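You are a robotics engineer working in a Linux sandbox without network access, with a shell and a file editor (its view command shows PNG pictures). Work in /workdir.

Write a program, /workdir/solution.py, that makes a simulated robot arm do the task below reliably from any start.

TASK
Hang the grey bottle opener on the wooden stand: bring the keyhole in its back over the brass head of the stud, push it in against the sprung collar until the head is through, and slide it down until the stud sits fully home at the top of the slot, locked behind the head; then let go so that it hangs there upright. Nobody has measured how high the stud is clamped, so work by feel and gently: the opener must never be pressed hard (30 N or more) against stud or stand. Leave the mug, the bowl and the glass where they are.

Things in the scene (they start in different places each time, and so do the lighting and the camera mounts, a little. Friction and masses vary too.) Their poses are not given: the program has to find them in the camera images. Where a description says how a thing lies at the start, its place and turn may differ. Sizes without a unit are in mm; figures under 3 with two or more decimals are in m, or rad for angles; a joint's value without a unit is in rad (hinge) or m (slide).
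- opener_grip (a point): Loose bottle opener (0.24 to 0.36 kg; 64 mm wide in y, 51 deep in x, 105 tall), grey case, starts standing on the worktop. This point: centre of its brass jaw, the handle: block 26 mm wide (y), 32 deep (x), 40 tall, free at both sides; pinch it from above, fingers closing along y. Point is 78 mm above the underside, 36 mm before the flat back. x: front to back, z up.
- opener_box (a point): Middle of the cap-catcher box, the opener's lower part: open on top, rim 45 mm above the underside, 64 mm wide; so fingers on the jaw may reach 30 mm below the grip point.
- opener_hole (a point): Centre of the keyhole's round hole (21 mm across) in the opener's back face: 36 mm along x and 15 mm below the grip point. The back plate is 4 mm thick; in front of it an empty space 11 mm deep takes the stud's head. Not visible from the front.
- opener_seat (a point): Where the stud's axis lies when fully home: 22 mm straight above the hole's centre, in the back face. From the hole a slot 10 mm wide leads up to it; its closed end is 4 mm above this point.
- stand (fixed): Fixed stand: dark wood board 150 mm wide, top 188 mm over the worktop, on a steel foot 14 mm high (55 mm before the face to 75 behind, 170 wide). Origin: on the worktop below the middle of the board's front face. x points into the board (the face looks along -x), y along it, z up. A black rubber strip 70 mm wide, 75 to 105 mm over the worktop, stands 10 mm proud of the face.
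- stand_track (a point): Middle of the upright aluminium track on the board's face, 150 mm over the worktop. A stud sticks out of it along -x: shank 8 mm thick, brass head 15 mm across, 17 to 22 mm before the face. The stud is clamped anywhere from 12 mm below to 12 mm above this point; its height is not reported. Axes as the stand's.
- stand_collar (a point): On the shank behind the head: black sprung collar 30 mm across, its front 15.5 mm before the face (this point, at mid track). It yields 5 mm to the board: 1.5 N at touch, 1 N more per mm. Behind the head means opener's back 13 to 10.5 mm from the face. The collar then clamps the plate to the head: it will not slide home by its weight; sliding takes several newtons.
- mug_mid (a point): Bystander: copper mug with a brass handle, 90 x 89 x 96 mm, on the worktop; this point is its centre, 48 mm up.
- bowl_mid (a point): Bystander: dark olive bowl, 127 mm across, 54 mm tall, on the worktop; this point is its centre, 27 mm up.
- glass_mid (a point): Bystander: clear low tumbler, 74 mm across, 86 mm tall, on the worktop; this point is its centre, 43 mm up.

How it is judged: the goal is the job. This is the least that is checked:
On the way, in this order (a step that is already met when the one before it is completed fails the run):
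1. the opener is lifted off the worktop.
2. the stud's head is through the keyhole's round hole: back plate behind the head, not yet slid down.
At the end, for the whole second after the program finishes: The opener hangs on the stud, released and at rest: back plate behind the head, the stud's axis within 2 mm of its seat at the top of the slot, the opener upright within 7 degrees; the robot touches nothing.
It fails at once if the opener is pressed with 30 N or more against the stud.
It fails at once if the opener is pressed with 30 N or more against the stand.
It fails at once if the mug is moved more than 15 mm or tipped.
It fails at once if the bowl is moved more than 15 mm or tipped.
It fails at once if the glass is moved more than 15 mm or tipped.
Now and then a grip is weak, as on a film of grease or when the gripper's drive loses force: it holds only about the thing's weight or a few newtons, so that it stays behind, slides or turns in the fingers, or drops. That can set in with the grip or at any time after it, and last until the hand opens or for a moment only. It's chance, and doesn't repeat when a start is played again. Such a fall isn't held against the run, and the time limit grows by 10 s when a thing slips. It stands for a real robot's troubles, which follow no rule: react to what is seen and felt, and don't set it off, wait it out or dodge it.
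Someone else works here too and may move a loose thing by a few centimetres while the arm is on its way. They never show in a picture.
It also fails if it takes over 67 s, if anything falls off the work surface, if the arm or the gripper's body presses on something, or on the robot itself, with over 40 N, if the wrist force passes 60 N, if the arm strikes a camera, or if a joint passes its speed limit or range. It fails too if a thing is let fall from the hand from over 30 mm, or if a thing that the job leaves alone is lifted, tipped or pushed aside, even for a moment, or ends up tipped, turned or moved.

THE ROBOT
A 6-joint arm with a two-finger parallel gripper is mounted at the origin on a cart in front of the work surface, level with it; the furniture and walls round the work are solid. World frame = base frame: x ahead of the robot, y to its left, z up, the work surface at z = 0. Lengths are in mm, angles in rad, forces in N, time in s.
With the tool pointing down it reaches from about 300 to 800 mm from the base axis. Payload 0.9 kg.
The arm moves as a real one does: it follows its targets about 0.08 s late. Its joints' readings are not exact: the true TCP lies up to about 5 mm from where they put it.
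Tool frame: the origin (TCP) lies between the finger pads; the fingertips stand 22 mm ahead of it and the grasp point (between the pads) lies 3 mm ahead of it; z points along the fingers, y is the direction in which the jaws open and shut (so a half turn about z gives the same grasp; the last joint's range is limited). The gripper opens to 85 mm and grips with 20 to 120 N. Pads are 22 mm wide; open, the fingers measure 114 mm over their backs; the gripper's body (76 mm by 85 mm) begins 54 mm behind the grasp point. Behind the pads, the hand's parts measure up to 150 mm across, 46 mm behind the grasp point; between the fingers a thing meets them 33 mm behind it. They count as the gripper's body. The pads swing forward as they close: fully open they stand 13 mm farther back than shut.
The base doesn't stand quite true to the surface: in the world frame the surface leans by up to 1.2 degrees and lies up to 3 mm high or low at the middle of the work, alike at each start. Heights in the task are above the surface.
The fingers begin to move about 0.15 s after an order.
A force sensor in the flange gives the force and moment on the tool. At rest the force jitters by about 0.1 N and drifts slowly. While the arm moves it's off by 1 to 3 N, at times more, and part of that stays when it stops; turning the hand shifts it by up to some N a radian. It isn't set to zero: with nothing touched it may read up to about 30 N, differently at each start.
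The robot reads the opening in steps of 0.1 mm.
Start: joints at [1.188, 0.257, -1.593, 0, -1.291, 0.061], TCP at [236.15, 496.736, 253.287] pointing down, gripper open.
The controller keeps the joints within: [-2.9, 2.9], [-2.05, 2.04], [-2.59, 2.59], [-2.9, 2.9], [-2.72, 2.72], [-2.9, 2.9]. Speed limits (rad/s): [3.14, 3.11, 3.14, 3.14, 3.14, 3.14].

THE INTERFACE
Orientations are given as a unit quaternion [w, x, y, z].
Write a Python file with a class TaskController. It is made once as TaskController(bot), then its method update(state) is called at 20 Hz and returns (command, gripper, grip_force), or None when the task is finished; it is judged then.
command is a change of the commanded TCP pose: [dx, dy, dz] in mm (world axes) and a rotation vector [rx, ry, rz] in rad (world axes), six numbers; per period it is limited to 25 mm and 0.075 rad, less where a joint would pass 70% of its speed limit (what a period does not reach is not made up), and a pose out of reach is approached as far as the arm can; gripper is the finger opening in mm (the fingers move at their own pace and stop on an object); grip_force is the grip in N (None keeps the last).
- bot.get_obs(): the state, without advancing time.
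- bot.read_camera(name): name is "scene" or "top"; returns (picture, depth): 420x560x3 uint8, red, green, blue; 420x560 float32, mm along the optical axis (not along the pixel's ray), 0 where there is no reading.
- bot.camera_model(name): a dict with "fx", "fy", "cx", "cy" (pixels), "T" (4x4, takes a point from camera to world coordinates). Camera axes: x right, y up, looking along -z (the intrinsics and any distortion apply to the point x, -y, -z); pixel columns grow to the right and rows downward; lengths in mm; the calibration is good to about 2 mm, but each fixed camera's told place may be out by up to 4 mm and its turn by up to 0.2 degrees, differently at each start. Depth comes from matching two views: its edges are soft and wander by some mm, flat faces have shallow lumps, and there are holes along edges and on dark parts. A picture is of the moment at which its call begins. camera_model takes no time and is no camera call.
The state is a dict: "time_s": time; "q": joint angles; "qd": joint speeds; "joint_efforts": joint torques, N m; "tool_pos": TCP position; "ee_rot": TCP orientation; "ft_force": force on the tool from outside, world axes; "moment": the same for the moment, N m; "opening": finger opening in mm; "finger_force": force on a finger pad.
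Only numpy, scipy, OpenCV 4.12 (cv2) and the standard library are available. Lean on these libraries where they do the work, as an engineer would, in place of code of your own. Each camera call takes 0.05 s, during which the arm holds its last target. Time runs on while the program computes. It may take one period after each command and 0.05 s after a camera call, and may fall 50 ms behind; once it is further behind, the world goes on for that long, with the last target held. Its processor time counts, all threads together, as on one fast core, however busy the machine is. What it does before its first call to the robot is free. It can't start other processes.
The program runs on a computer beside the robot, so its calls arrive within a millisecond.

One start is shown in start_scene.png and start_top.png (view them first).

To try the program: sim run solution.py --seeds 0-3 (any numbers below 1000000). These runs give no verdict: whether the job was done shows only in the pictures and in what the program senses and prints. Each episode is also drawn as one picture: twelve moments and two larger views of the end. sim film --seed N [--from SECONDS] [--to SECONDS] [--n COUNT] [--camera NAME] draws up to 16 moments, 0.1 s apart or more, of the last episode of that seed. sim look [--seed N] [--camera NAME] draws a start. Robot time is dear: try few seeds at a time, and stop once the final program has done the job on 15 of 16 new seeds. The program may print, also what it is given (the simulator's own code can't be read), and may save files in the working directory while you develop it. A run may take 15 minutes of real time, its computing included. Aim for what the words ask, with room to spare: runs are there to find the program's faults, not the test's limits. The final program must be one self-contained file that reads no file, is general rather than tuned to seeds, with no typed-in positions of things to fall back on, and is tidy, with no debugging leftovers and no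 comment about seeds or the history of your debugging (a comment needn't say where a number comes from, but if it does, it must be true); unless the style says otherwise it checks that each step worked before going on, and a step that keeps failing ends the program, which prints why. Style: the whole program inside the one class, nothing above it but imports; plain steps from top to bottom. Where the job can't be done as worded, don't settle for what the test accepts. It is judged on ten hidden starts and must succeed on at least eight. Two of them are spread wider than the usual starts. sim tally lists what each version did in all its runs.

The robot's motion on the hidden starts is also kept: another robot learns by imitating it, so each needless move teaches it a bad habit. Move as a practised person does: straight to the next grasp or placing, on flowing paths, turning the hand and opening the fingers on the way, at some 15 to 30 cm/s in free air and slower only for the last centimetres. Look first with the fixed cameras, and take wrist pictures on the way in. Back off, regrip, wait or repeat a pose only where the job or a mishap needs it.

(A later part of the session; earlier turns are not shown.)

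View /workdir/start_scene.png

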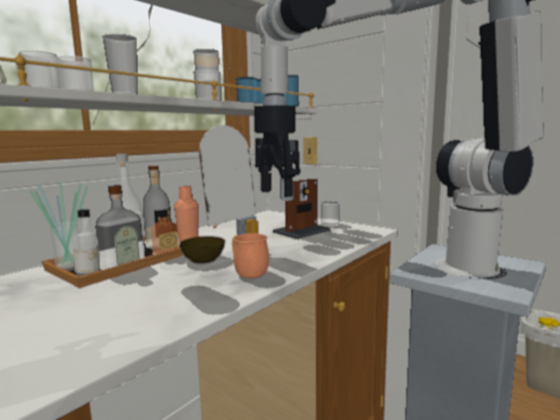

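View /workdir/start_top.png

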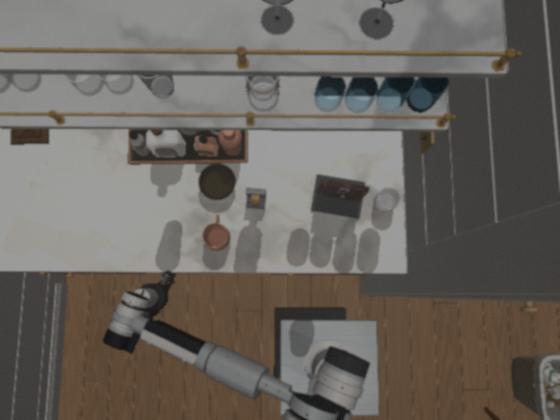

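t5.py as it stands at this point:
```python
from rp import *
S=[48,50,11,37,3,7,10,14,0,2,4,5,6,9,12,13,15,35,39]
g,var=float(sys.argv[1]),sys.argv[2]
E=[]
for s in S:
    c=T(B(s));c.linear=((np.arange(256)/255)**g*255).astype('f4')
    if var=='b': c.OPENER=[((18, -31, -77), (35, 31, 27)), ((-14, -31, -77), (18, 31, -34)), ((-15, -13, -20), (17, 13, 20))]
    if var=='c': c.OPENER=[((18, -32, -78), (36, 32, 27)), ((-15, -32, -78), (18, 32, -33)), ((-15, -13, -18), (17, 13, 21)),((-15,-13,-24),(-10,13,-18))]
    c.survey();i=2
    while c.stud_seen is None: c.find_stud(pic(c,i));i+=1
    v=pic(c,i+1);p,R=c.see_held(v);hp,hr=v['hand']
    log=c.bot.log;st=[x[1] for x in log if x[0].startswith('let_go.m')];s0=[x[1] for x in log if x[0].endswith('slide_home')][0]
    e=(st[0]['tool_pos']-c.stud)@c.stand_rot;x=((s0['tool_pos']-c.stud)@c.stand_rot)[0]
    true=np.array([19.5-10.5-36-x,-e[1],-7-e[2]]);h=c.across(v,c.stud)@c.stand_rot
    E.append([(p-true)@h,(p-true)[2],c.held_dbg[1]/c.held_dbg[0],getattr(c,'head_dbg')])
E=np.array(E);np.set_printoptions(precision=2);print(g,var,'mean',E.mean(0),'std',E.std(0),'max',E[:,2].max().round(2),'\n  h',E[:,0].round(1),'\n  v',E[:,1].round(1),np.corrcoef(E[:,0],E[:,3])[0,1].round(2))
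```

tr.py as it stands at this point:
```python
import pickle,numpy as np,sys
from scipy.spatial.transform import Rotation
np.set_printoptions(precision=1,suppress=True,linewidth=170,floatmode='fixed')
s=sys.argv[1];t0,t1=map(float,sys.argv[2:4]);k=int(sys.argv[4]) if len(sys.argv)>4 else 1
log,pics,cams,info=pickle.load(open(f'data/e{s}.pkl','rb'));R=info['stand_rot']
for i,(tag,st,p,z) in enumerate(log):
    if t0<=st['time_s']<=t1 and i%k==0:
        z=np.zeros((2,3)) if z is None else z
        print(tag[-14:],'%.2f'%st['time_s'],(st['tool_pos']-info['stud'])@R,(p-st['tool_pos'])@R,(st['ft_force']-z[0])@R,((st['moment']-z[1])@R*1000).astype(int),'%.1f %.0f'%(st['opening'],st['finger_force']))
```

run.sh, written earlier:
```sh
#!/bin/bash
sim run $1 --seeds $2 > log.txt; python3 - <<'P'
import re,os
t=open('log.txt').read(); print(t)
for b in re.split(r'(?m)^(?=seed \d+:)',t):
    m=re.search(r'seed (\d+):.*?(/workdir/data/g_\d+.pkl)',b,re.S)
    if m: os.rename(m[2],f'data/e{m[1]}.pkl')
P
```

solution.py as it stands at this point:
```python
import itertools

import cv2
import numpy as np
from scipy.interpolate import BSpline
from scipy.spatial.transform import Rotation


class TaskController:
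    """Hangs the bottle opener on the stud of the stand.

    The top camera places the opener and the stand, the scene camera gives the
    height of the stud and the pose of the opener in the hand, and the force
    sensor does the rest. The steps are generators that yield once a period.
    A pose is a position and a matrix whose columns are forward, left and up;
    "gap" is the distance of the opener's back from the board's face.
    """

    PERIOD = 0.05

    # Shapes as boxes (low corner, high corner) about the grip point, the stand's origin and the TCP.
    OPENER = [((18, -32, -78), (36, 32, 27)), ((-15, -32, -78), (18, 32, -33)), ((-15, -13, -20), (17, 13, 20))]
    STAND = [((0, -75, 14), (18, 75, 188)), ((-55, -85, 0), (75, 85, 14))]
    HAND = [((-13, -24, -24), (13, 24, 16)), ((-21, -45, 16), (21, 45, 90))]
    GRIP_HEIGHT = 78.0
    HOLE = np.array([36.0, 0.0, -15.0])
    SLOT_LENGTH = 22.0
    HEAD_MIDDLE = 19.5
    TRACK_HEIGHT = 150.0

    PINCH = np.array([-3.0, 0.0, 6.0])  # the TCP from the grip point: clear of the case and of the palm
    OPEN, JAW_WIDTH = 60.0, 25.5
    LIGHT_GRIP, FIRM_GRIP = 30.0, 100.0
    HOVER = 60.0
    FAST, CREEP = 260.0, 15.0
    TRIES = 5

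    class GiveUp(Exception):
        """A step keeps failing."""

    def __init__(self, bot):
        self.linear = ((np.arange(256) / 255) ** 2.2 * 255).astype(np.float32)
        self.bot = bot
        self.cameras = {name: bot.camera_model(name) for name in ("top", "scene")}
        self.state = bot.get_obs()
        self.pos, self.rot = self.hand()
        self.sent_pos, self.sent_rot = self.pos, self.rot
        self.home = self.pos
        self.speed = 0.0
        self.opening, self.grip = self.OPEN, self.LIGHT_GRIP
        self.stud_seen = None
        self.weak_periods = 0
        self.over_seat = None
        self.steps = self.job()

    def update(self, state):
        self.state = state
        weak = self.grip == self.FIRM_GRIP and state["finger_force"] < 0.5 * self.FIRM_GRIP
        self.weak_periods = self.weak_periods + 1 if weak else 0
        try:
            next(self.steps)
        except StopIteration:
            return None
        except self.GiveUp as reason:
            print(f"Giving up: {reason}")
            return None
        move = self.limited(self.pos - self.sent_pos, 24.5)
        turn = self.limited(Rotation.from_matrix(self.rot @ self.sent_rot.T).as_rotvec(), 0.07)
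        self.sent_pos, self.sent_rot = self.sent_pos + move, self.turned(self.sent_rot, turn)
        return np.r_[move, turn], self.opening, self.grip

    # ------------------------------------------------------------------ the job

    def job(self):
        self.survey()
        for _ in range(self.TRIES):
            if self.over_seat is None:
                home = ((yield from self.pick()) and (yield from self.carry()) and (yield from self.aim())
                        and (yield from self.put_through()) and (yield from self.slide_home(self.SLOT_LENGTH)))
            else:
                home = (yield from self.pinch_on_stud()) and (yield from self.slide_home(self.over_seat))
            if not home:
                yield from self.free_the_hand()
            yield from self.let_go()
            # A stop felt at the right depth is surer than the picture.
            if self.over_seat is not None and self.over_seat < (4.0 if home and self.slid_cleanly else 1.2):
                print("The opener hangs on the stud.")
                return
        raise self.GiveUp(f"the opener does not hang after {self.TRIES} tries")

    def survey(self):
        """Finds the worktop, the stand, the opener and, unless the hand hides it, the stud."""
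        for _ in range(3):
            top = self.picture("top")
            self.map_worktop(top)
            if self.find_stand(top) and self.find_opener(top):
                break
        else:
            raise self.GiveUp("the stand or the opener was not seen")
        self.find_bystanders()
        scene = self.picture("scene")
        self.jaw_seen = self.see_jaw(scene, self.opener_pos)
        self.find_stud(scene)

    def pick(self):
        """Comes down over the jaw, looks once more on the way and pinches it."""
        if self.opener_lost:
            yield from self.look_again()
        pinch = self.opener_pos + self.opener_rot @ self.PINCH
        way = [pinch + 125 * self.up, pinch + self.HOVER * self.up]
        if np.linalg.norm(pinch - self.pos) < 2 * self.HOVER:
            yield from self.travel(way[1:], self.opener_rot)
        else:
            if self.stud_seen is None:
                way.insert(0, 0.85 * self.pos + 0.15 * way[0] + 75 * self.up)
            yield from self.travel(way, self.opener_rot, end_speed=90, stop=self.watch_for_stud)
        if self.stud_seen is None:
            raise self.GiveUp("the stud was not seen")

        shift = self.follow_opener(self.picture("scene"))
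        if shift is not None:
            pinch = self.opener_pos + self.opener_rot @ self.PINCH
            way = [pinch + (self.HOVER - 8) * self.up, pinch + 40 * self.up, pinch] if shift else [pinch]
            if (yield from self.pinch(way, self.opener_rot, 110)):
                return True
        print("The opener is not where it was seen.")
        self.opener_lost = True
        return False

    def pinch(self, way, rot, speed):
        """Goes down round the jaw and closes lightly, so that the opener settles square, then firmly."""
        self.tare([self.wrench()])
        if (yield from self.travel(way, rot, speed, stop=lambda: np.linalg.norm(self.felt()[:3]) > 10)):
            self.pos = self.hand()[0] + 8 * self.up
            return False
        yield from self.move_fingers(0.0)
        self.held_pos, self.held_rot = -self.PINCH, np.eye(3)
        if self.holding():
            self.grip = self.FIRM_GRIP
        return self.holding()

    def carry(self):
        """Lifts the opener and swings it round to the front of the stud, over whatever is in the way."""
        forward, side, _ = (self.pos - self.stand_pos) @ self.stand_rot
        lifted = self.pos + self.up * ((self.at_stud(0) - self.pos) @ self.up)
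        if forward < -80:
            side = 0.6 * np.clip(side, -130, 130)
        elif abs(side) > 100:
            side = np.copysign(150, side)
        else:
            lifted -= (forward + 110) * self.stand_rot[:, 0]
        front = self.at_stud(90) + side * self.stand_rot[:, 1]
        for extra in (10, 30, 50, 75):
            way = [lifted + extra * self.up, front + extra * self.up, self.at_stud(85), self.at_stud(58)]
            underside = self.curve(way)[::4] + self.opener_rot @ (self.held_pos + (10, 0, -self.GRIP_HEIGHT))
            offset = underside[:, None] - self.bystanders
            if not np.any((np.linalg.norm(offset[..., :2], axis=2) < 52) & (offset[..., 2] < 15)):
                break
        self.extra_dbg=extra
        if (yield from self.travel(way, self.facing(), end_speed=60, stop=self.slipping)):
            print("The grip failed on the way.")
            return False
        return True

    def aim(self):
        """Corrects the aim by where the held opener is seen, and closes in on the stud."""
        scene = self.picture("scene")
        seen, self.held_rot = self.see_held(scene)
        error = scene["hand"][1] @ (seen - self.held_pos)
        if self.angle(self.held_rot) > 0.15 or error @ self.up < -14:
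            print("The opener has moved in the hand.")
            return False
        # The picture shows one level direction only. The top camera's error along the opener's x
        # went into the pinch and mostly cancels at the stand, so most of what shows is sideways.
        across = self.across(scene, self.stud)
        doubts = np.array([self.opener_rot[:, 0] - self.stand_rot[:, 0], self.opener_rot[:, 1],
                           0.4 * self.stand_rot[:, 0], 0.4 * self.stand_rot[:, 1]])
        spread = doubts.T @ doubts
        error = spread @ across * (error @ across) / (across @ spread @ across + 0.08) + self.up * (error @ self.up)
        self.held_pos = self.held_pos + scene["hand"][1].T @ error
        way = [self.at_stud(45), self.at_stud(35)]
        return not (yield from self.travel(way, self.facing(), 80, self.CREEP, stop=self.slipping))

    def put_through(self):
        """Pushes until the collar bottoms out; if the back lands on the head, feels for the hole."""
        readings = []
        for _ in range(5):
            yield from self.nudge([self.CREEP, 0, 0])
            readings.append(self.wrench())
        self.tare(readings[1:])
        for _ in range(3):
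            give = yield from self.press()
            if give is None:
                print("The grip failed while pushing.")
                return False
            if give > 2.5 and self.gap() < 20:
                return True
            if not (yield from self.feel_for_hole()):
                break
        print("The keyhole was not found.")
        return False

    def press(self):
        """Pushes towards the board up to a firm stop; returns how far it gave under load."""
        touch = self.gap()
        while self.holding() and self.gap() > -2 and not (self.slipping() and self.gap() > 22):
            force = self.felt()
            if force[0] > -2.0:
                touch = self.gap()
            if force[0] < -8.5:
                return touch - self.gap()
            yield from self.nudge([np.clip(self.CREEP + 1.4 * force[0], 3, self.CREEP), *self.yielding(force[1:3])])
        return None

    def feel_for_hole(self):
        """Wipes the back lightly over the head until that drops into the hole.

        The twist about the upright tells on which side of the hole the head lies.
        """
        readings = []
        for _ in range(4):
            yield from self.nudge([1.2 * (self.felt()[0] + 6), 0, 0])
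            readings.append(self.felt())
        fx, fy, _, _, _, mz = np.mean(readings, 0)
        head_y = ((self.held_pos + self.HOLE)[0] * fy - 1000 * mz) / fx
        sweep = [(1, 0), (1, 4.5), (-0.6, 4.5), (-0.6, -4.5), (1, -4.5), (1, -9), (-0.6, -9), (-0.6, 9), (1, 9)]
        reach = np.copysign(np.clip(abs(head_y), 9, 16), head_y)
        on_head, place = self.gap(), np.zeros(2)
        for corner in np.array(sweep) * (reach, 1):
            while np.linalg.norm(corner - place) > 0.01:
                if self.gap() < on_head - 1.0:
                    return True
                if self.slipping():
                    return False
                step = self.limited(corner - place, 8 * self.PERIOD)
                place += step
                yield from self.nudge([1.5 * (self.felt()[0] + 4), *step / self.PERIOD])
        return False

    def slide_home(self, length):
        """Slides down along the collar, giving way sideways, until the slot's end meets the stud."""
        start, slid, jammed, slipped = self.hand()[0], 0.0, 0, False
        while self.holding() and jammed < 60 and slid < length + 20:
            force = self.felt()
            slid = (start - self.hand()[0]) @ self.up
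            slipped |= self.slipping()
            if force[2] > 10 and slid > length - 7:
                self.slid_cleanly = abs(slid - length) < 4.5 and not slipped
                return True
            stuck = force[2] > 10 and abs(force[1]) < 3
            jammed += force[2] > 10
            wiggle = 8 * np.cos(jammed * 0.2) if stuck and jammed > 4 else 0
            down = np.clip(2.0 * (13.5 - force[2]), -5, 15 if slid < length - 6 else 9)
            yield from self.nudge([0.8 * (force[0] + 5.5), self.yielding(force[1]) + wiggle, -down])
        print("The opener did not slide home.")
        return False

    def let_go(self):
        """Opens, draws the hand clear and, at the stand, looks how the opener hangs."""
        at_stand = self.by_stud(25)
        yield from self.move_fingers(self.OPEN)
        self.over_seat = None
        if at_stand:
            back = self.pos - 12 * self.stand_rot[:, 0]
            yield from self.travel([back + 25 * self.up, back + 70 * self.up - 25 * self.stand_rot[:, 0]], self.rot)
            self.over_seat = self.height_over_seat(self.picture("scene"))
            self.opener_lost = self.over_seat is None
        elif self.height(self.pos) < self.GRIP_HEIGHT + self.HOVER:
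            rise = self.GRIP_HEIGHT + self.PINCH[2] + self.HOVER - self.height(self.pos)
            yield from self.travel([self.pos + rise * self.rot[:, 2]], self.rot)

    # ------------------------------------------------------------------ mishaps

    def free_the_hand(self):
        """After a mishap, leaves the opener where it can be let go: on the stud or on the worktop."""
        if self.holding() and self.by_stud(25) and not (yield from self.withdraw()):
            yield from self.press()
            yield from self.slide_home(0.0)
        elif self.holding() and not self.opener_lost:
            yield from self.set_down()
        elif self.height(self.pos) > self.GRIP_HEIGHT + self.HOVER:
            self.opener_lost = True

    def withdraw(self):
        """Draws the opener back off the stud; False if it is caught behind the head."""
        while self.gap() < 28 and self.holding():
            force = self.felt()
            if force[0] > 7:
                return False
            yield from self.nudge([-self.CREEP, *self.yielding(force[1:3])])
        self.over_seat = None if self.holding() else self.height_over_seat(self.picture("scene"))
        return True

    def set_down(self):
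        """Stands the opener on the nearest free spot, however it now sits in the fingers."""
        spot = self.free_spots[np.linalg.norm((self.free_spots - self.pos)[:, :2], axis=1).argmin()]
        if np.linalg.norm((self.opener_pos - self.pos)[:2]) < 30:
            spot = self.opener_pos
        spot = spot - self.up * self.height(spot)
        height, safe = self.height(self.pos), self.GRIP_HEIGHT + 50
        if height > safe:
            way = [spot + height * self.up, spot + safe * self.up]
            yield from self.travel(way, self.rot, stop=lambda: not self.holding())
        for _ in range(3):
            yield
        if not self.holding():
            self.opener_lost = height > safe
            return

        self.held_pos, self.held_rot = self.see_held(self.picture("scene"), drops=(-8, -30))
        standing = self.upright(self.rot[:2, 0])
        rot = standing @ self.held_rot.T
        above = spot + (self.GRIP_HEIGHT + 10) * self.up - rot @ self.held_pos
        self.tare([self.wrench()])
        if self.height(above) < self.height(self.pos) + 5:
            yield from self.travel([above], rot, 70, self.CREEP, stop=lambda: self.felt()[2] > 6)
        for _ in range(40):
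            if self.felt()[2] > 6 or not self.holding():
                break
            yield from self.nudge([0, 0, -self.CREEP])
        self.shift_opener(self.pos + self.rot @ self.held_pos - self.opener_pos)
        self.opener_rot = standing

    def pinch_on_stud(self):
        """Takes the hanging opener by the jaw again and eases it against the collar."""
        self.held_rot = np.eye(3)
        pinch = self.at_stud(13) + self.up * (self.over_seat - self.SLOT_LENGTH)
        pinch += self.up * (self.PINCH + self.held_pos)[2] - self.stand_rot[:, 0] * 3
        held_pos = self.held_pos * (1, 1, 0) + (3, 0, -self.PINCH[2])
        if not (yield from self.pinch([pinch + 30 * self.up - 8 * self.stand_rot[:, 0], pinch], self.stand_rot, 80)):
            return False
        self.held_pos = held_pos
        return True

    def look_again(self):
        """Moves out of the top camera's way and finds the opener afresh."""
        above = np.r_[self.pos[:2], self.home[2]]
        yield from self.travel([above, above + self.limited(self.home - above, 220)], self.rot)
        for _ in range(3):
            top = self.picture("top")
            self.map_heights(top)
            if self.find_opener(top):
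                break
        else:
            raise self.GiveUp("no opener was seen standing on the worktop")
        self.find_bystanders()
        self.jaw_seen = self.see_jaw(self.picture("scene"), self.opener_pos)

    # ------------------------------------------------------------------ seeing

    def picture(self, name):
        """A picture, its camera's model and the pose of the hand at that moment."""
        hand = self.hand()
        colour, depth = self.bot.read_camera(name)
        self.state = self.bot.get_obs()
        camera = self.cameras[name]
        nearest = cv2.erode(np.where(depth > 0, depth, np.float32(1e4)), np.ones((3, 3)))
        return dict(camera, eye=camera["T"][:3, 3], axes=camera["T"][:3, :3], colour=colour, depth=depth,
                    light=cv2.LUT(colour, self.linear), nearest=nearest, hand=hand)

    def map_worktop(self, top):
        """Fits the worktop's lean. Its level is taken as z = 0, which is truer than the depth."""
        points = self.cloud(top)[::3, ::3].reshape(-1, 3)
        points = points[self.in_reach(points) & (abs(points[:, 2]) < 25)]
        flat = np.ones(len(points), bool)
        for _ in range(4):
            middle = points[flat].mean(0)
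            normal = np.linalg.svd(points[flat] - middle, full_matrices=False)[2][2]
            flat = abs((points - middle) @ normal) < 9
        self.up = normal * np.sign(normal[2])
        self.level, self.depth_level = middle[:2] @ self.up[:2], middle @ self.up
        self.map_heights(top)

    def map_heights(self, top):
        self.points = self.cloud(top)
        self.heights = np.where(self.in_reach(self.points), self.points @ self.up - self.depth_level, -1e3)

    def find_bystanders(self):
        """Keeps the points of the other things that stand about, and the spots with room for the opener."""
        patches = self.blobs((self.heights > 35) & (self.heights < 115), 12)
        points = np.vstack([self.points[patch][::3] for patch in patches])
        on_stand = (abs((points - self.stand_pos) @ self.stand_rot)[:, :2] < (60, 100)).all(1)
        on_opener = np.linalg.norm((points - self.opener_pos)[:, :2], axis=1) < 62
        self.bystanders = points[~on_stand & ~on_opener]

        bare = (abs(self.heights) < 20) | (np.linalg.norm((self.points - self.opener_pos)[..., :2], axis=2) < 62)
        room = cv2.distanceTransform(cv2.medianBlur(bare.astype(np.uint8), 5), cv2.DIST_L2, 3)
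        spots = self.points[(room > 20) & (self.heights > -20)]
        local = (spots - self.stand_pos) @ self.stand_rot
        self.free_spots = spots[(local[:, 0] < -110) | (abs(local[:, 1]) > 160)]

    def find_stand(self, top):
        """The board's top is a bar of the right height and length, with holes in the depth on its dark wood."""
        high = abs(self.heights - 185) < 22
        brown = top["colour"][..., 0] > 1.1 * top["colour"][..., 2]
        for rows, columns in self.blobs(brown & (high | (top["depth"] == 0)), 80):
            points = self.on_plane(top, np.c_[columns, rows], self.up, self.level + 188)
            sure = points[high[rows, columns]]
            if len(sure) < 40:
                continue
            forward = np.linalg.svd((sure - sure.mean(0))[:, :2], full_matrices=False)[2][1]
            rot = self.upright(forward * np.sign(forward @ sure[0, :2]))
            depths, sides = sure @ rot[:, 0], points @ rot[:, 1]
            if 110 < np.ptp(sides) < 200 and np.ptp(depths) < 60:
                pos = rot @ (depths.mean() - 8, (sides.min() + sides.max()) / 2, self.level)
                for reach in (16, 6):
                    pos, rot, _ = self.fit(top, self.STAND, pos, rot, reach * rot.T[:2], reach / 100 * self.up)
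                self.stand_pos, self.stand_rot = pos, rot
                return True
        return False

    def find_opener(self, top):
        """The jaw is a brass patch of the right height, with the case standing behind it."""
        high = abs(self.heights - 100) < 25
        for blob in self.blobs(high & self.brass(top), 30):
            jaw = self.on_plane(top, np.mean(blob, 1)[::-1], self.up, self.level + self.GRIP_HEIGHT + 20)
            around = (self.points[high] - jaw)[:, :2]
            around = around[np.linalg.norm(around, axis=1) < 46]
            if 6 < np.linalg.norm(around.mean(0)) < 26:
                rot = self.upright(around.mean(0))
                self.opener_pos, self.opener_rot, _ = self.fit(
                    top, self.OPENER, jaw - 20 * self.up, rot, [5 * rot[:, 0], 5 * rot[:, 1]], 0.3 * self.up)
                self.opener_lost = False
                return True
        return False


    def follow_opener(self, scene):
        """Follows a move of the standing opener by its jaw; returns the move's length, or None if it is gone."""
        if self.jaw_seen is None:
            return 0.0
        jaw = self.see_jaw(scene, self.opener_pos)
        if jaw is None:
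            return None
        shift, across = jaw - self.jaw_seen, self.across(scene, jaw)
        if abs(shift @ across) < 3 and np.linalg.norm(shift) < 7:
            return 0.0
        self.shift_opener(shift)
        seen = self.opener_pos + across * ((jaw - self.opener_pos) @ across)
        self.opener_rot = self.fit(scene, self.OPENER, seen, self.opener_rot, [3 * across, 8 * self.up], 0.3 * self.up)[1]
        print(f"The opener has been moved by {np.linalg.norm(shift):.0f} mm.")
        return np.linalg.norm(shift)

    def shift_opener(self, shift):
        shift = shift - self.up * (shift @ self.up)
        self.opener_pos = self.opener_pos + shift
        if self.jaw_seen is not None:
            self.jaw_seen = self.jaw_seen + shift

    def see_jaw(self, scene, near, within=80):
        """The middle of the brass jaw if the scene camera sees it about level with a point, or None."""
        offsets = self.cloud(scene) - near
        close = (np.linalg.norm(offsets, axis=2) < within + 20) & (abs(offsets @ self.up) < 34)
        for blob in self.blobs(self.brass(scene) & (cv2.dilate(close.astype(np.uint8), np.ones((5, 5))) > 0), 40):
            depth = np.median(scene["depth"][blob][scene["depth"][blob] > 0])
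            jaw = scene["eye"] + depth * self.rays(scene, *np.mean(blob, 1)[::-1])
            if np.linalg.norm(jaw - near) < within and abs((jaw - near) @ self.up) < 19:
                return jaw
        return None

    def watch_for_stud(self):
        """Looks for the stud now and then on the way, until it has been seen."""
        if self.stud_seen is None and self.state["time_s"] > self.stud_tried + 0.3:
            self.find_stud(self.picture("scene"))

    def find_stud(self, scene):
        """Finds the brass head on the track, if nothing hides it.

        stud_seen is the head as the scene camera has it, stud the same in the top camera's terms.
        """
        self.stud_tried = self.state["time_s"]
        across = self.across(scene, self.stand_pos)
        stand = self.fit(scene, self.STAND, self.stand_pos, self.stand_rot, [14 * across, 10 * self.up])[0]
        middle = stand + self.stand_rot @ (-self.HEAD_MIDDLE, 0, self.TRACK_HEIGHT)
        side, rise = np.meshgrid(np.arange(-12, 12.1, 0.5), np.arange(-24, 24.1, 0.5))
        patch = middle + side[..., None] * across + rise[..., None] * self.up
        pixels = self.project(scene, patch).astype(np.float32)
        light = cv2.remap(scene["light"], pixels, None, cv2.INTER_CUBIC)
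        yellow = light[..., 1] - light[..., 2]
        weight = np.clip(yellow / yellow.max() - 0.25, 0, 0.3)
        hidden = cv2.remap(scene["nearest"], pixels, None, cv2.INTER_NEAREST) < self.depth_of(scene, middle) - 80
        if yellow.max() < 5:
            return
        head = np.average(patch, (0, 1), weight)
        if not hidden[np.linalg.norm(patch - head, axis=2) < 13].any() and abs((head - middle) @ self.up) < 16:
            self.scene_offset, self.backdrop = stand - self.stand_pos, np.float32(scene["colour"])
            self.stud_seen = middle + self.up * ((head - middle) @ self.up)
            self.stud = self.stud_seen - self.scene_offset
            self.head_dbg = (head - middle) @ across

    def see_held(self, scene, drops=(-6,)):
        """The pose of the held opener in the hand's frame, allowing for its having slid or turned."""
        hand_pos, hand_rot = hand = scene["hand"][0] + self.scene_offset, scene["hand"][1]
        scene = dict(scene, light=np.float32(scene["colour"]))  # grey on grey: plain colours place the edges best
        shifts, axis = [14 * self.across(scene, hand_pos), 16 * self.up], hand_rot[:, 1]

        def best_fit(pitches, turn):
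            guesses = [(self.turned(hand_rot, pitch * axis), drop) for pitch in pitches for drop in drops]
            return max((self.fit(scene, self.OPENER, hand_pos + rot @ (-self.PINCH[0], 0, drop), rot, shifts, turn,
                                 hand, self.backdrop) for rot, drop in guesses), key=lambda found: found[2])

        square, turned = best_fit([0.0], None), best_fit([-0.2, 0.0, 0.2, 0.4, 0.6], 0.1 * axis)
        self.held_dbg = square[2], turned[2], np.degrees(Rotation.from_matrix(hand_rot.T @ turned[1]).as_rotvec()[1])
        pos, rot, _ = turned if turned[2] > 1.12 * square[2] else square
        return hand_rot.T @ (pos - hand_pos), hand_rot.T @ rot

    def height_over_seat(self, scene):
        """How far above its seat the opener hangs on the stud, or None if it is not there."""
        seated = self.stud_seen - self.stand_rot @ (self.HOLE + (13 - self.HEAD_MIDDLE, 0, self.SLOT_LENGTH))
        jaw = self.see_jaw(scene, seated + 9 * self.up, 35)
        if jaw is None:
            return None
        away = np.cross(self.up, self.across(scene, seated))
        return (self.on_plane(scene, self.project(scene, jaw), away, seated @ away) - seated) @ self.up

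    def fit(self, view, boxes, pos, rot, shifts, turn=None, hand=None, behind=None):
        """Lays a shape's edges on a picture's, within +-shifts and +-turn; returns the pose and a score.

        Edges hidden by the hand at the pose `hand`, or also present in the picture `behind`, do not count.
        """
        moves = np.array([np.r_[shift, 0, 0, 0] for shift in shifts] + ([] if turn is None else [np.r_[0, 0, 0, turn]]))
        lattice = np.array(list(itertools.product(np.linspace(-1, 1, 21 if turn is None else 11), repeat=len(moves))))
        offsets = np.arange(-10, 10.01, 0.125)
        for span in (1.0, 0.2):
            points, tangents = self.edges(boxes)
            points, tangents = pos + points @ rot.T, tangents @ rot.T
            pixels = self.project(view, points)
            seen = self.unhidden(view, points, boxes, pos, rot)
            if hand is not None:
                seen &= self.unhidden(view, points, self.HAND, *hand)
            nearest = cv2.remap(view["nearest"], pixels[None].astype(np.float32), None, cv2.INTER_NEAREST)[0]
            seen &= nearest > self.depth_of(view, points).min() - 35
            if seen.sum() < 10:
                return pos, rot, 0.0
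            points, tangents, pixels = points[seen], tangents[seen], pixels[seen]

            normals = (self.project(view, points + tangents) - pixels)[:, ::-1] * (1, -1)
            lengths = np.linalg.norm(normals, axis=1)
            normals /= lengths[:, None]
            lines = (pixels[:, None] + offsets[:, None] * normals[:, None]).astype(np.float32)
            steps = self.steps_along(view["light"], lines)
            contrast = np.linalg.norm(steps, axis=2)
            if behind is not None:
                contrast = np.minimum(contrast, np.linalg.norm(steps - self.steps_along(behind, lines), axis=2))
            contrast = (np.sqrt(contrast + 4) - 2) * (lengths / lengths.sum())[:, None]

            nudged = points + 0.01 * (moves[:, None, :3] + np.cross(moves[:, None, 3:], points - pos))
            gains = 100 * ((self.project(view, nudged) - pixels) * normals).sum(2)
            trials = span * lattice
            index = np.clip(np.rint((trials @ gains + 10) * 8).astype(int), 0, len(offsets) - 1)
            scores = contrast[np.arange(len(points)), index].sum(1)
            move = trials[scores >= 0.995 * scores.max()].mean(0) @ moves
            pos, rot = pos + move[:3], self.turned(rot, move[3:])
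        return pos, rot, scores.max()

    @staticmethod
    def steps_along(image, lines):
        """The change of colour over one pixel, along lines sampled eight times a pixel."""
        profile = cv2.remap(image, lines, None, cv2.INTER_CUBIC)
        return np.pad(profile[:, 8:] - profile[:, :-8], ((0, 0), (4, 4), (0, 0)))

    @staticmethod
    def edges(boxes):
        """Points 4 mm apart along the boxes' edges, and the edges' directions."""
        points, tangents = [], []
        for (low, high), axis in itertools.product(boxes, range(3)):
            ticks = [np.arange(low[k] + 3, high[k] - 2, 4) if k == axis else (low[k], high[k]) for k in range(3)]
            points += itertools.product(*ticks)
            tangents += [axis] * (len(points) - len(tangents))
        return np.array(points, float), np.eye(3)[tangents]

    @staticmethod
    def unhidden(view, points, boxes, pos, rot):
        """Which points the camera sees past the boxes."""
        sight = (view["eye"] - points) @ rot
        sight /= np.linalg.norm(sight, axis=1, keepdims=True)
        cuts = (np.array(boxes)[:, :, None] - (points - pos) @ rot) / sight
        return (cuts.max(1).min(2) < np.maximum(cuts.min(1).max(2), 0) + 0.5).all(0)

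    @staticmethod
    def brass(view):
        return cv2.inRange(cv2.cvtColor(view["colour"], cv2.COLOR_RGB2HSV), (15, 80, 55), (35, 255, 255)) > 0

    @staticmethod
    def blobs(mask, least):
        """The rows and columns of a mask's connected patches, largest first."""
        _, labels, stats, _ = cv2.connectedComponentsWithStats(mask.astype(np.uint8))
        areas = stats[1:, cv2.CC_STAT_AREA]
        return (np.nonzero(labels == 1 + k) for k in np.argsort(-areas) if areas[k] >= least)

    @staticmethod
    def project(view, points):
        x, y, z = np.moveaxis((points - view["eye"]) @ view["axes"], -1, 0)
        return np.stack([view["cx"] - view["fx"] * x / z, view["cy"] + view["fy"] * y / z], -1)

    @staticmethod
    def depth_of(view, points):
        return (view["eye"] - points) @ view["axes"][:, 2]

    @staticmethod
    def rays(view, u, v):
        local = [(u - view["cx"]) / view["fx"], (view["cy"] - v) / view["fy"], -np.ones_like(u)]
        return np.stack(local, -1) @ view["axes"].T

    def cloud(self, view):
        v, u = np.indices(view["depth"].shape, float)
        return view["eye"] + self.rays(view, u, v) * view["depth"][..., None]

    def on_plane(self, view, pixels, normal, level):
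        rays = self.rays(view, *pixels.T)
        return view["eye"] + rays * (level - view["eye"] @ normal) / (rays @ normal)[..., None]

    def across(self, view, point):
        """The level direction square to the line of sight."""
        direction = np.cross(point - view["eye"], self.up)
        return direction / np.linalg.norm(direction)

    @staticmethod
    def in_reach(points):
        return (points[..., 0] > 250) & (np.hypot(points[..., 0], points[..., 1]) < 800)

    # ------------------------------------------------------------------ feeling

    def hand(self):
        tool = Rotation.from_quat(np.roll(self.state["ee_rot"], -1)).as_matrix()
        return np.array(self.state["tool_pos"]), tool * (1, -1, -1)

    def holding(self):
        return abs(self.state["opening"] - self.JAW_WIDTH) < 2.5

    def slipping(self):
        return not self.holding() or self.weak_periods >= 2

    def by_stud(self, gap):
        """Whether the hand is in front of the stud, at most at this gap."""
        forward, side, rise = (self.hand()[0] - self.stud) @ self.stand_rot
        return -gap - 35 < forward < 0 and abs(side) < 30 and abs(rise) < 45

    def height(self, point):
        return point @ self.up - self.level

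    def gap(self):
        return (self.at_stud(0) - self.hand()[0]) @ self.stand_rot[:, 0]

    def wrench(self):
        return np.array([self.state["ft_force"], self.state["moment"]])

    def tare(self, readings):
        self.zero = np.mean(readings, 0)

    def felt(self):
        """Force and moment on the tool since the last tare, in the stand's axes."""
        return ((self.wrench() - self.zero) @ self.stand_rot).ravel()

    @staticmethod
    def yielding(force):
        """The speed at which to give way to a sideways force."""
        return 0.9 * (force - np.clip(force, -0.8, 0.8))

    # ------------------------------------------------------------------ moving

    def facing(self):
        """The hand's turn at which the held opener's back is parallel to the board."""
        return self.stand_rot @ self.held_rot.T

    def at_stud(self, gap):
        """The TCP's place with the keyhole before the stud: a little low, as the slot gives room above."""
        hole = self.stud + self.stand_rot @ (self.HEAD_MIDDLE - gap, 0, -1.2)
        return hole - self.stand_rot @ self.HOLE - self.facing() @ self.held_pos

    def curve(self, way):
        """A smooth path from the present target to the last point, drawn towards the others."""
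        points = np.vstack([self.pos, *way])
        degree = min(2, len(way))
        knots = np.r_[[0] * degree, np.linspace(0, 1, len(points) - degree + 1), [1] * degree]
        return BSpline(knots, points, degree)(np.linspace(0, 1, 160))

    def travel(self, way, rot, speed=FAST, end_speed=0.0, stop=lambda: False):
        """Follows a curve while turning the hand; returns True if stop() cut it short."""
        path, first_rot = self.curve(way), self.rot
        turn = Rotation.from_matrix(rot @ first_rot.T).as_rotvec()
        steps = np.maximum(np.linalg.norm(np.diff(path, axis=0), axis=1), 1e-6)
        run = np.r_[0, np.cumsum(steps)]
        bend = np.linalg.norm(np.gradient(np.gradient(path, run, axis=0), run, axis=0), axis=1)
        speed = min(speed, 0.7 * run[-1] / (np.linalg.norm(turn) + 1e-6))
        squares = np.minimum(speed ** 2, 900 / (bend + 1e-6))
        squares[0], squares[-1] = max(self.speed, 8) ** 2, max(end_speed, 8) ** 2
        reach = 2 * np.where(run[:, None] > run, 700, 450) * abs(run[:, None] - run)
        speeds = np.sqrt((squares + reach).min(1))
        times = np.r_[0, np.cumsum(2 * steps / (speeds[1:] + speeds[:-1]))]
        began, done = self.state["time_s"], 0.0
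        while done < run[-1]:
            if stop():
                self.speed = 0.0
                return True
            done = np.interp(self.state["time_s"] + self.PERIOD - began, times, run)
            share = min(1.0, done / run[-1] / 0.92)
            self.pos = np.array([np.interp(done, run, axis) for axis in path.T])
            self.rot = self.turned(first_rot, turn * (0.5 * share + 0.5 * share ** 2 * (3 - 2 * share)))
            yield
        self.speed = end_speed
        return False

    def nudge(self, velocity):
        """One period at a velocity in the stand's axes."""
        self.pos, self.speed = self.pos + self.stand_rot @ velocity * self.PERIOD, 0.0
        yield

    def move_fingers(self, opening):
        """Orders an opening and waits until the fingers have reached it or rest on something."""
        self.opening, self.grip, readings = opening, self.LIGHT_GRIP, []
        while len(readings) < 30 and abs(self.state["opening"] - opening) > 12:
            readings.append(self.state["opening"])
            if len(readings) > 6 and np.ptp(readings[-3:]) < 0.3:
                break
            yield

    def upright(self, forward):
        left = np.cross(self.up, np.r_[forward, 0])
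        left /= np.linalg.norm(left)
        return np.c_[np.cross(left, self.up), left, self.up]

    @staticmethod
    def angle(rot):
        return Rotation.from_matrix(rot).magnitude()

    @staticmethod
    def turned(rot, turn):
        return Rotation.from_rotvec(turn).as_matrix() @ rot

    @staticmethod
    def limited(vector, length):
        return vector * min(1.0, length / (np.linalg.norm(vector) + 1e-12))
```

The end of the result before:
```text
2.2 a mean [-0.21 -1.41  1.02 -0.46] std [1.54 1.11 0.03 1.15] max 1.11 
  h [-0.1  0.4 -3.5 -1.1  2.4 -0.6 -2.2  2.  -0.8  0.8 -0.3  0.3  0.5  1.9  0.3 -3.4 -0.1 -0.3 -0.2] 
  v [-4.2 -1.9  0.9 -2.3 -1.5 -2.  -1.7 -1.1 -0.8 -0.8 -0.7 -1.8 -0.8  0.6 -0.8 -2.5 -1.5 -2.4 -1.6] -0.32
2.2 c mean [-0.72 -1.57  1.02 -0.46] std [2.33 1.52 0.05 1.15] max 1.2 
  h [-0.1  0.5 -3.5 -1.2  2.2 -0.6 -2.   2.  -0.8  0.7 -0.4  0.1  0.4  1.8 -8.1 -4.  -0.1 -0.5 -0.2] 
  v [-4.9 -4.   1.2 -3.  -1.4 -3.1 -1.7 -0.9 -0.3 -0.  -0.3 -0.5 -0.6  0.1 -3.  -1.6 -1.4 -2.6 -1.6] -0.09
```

```bash
cd /workdir; python3 - <<'E'
exec(open('ed.py').read())
R("self.backdrop = stand - self.stand_pos, np.float32(scene[\"colour\"])","self.backdrop = stand - self.stand_pos, scene")
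R("""        scene = dict(scene, light=np.float32(scene["colour"]))  # grey on grey: plain colours place the edges best
""","")
R("hand, self.backdrop) for","hand, self.backdrop[\"light\"]) for")
R("""else square
""","""else square
        # Linear light finds the outline more surely, but draws its edges towards the brighter side.
        plain = dict(scene, light=np.float32(scene["colour"]))
        pos = self.fit(plain, self.OPENER, pos, rot, [4 * self.up], None, hand, np.float32(self.backdrop["colour"]))[0]
""")
R("0, -1.2)","0, -1.8)")
W()
E
OMP_NUM_THREADS=1 python3 t5.py 2.2 a
cat > mk.py <<'E'
import sys
# mk.py name phase delay_ticks mode : emulated mishap for development
name,phase,delay,mode=sys.argv[1:5]
open(name,'w').write(open('/workdir/dev.py').read()+f'''
Dev=TaskController
class TaskController(Dev):
    n=0;done=False;k=0
    def update(s,st):
        r=Dev.update(s,st)
        if r is None: return r
        if s.n or {phase!r} in s.last: s.n+=1
        if s.n>{delay} and not s.done:
            if s.k==0: print('** mishap at',round(st['time_s'],2))
            s.k+=1
            m={mode!r}
            if s.opening>0: s.done=True
            elif m=='drop':
                s.done=s.k>6; return r[0],34,r[2]
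            else:
                o,d=m.split(':');s.done=s.k>int(d); return r[0],float(o),r[2]
        return r
''')
E
python3 mk.py m1.py carry 14 26.15:999; ./run.sh m1.py 2,5 | grep -v drawn; python3 tr.py 5 3.8 9 2
```

```text
2.2 a mean [ 0.14 -1.47  1.02 -0.46] std [1.25 1.14 0.02 1.15] max 1.06 
  h [-0.3  0.5 -3.  -1.1  2.5 -0.7 -1.6  2.  -0.4  1.1  0.   0.1  0.7  1.3  0.5  1.3  0.3 -0.3 -0.3] 
  v [-4.6 -2.2  0.9 -2.5 -1.6 -2.  -1.4 -1.1 -0.6 -1.  -0.7 -1.7 -0.8  0.4 -1.3 -2.2 -1.3 -2.3 -1.7] -0.1
seed 2: ran (12.93 s, 0.23 s of it while the program computed)
  peaks (forces smoothed over 0.04 s; joint_speed as a share of its limit): {'wrist_N': 17.08, 'joint_speed': 0.51}; upsets: ['opener was moved 19 mm at 1.9 s']
  printed:
    The opener has been moved by 18 mm.
    ** mishap at 4.36
    The grip failed on the way.
    4.61 set_down.travel gap 83.0 yz [93.8  9.9] F [-0.1 -1.1 -1.5] open 26.3 ff 22
    5.16 free_the_hand.set_down gap 89.5 yz [ 71.6 -32.7] F [-0.3 -0.5 -2.3] open 26.3 ff 22
      held [ -7.5   5.7 -20.4] 27.8 [2.41, 3.25, 27.77]
    5.31 set_down.travel gap 89.4 yz [ 77.4 -49.9] F [0. 0. 0.] open 26.3 ff 22
    6.08 free_the_hand.set_down gap 94.1 yz [ 71.  -69.1] F [-0.9  0.2 -0.8] open 26.3 ff 22
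    8.08 let_go.move_fingers gap 92.1 yz [ 71.4 -97.3] F [-0.6  0.5  0.8] open 26.3 ff 22
    The opener is not where it was seen.
    9.88 look_again.travel gap 94.6 yz [ 76.9 -36.8] F [ 0.4 -0.3  2.3] open 60.0 ff 0
    Giving up: no opener was seen standing on the worktop
    /workdir/data/g_1799225967041992342.pkl
seed 5: ran (12.35 s, 0.25 s of it while the program computed)
  peaks (forces smoothed over 0.04 s; joint_speed as a share of its limit): {'wrist_N': 11.5, 'joint_speed': 0.53}
  printed:
    ** mishap at 3.87
    The grip failed on the way.
    4.12 set_down.travel gap 100.8 yz [201.8  11.9] F [-0.4  1.   0.8] open 26.1 ff 0
    4.72 free_the_hand.set_down gap 102.9 yz [179.2 -38.2] F [0.3 0.3 0.2] open 26.1 ff 0
      held [-14.2   0.3 -33.4] 27.8 [1.05, 1.98, 27.76]
    4.87 set_down.travel gap 102.7 yz [179.6 -69.8] F [0. 0. 0.] open 26.1 ff 0
    5.65 free_the_hand.set_down gap 108.2 yz [178.2 -76.4] F [-4.4 -0.8 -0.7] open 26.1 ff 0
    7.65 let_go.move_fingers gap 106.0 yz [ 179.  -102.9] F [-3.4 -0.4  0.2] open 26.1 ff 0
    The opener is not where it was seen.
    9.35 look_again.travel gap 107.3 yz [178.5 -56.1] F [ 0.3  0.1 -0.7] open 60.0 ff 0
    Giving up: no opener was seen standing on the worktop
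    /workdir/data/g_1799225965590289824.pkl
2 run

carry.travel 3.87 [-126.9  266.8   23.2] [  2.6 -34.6   4.4] [ 0.8  0.6 -2.2] [ 36  53 -99] 24.8 98
carry.travel 3.97 [-124.2  241.1   28.7] [  2.4 -34.7   0.5] [ 0.3  1.0 -1.1] [ 28  74 -92] 24.8 98
carry.travel 4.07 [-121.5  215.0   30.8] [  2.2 -34.5  -1.7] [ 0.5  0.8 -1.2] [  -8   43 -110] 26.1 3
et_down.travel 4.17 [-119.3  189.3   31.3] [-1.6 -9.5 -5.9] [ 0.4 -2.3  0.8] [-236  -38 -138] 26.1 0
et_down.travel 4.27 [-119.3  180.3   29.4] [ -2.6  -0.9 -15.3] [ 0.5 -0.0  0.5] [ -36  -45 -154] 26.1 0
et_down.travel 4.37 [-119.9  180.5   21.1] [ -2.6  -1.3 -22.2] [1.3 0.2 2.1] [ -11  -14 -147] 26.1 0
et_down.travel 4.47 [-121.0  179.8    5.5] [ -1.5  -0.7 -17.9] [-0.7  1.3  0.6] [   4   27 -140] 26.1 0
et_down.travel 4.57 [-121.9  179.4   -8.0] [ -0.7  -0.3 -11.1] [0.2 0.6 0.6] [  12   19 -139] 26.1 0
et_down.travel 4.67 [-122.3  179.3  -16.6] [-0.4 -0.2 -4.7] [0.6 0.6 0.1] [   6  -22 -144] 26.1 0
_hand.set_down 4.77 [-122.4  179.2  -20.2] [-0.2 -0.1 -1.1] [-0.1 -0.0  0.2] [ -20  -13 -138] 26.1 0
et_down.travel 4.87 [-122.3  179.4  -20.5] [-0.5 -0.3 -1.1] [-0.2 -0.1 -0.3] [-26   0   8] 26.1 0
et_down.travel 5.15 [-122.0  179.8  -23.0] [-1.8 -0.9  0.1] [1.5 1.3 1.2] [ 41 -47 -37] 26.1 0
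et_down.travel 5.25 [-122.4  177.5  -27.0] [-1.8  1.2  3.5] [-0.6  0.4 -0.1] [ -63  101 -157] 26.1 0
et_down.travel 5.35 [-124.0  177.2  -25.6] [-0.7  1.5  1.6] [-2.0  0.5 -0.2] [-138  295 -280] 26.1 0
et_down.travel 5.45 [-125.6  178.1  -24.7] [0.5 0.5 0.1] [-2.6 -0.3 -0.9] [-166  430 -375] 26.1 0
et_down.travel 5.55 [-126.0  178.3  -25.5] [0.5 0.1 0.3] [-2.5 -0.3 -0.6] [-142  523 -455] 26.1 0
_hand.set_down 5.65 [-127.8  178.0  -27.1] [2.2 0.5 1.1] [-4.4 -0.8 -0.7] [-193  633 -463] 26.1 0
_hand.set_down 5.75 [-126.9  178.8  -26.5] [ 1.3 -0.3 -0.9] [-3.2 -0.2  0.1] [-160  577 -481] 26.1 0
_hand.set_down 5.85 [-125.7  180.0  -25.8] [ 0.1 -1.5 -3.2] [-3.0 -0.8  1.0] [-166  592 -485] 26.1 0
_hand.set_down 5.95 [-125.6  180.3  -27.0] [ 0.0 -1.8 -3.5] [-3.6 -0.2  0.4] [-135  593 -472] 26.1 0
_hand.set_down 6.05 [-125.8  179.9  -29.0] [ 0.2 -1.4 -2.9] [-2.7 -0.3 -0.1] [-139  569 -510] 26.1 0
_hand.set_down 6.15 [-125.7  179.4  -30.8] [ 0.1 -0.9 -2.6] [-3.5 -0.5  0.4] [-160  613 -471] 26.1 0
_hand.set_down 6.25 [-125.6  179.1  -32.5] [ 0.0 -0.6 -2.5] [-3.3 -0.3 -0.1] [-152  578 -482] 26.1 0
_hand.set_down 6.35 [-125.6  178.9  -34.0] [-0.0 -0.4 -2.4] [-3.1 -0.6  0.2] [-141  590 -464] 26.1 0
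_hand.set_down 6.45 [-125.5  178.8  -35.6] [-0.1 -0.3 -2.4] [-3.4 -0.1  0.1] [-113  604 -458] 26.1 0
_hand.set_down 6.55 [-125.5  178.8  -37.1] [-0.1 -0.3 -2.4] [-3.5 -0.5  0.4] [-146  581 -474] 26.1 0
_hand.set_down 6.65 [-125.5  178.8  -38.6] [-0.1 -0.3 -2.4] [-2.8 -0.6  0.3] [-162  557 -498] 26.1 0
_hand.set_down 6.75 [-125.5  178.8  -40.1] [-0.1 -0.3 -2.3] [-3.0 -1.0  0.5] [-162  577 -482] 26.1 0
_hand.set_down 6.85 [-125.5  178.7  -41.6] [-0.1 -0.3 -2.3] [-3.1 -0.2 -0.2] [-169  594 -494] 26.1 0
_hand.set_down 6.95 [-125.5  178.7  -43.1] [-0.1 -0.3 -2.3] [-3.2  0.3 -0.0] [-134  582 -484] 26.1 0
_hand.set_down 7.05 [-125.5  178.7  -44.6] [-0.1 -0.3 -2.3] [-3.6 -0.6  0.1] [-154  599 -472] 26.1 0
_hand.set_down 7.15 [-125.5  178.7  -46.1] [-0.1 -0.3 -2.3] [-3.7 -0.6  0.3] [-191  572 -496] 26.1 0
_hand.set_down 7.25 [-125.5  178.7  -47.6] [-0.1 -0.3 -2.3] [-3.5 -1.0  0.8] [-177  609 -495] 26.1 0
_hand.set_down 7.35 [-125.5  178.7  -49.1] [-0.1 -0.3 -2.3] [-3.6 -0.4  0.2] [-169  613 -481] 26.1 0
_hand.set_down 7.45 [-125.5  178.7  -50.6] [-0.1 -0.3 -2.3] [-3.8 -0.8  0.2] [-165  623 -482] 26.1 0
_hand.set_down 7.55 [-125.5  178.7  -52.1] [-0.1 -0.3 -2.3] [-3.7 -0.3  0.2] [-149  594 -486] 26.1 0
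o.move_fingers 7.65 [-125.5  178.7  -53.6] [-0.1 -0.3 -1.6] [-3.4 -0.4  0.2] [-171  599 -485] 26.1 0
o.move_fingers 7.75 [-125.6  178.6  -54.8] [ 0.0 -0.1 -0.4] [-3.5 -0.4  0.0] [-155  607 -469] 26.1 0
o.move_fingers 7.85 [-125.6  178.6  -54.9] [ 0.0 -0.1 -0.3] [-3.6 -0.5  0.0] [-161  604 -471] 32.1 0
o.move_fingers 7.95 [-125.6  178.6  -54.9] [ 0.0 -0.1 -0.3] [-3.7 -0.5  0.2] [-164  601 -471] 46.9 0
let_go.travel 8.05 [-125.6  178.6  -54.9] [-2.0 -0.4  3.5] [-3.7 -0.6  0.0] [-149  594 -486] 59.7 0
let_go.travel 8.15 [-126.6  177.7  -53.9] [-6.2 -0.1 12.6] [-2.6 -0.4 -0.3] [-117  555 -471] 60.0 0
let_go.travel 8.25 [-131.1  175.8  -46.4] [-8.7  1.0 18.3] [-2.9  0.8 -0.6] [-117  590 -470] 60.0 0
let_go.travel 8.35 [-137.2  175.5  -32.7] [-7.6  0.7 14.4] [-2.8 -0.2 -0.0] [-180  573 -498] 60.0 0
let_go.travel 8.45 [-142.4  175.8  -20.7] [-5.4  0.0  8.0] [-3.2  0.1  0.1] [-123  564 -487] 60.0 0
let_go.travel 8.55 [-146.2  175.4  -13.8] [-2.4  0.3  2.8] [-3.3  0.2  0.2] [-150  576 -488] 60.0 0
pick.travel 8.65 [-148.4  175.1  -11.6] [2.6 0.9 1.3] [-2.7  0.4  0.7] [-132  513 -493] 60.0 0
pick.travel 8.75 [-149.7  175.0  -11.6] [7.2 1.5 2.1] [-3.4 -0.6 -0.1] [-149  632 -434] 60.0 0
pick.travel 8.85 [-145.9  176.3   -9.6] [6.8 0.6 0.9] [-3.0 -0.6  0.2] [-171  486 -355] 60.0 0
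pick.travel 8.95 [-142.1  176.8   -8.5] [6.3 0.6 0.6] [-2.6  0.4  0.4] [-146  361 -287] 60.0 0
```

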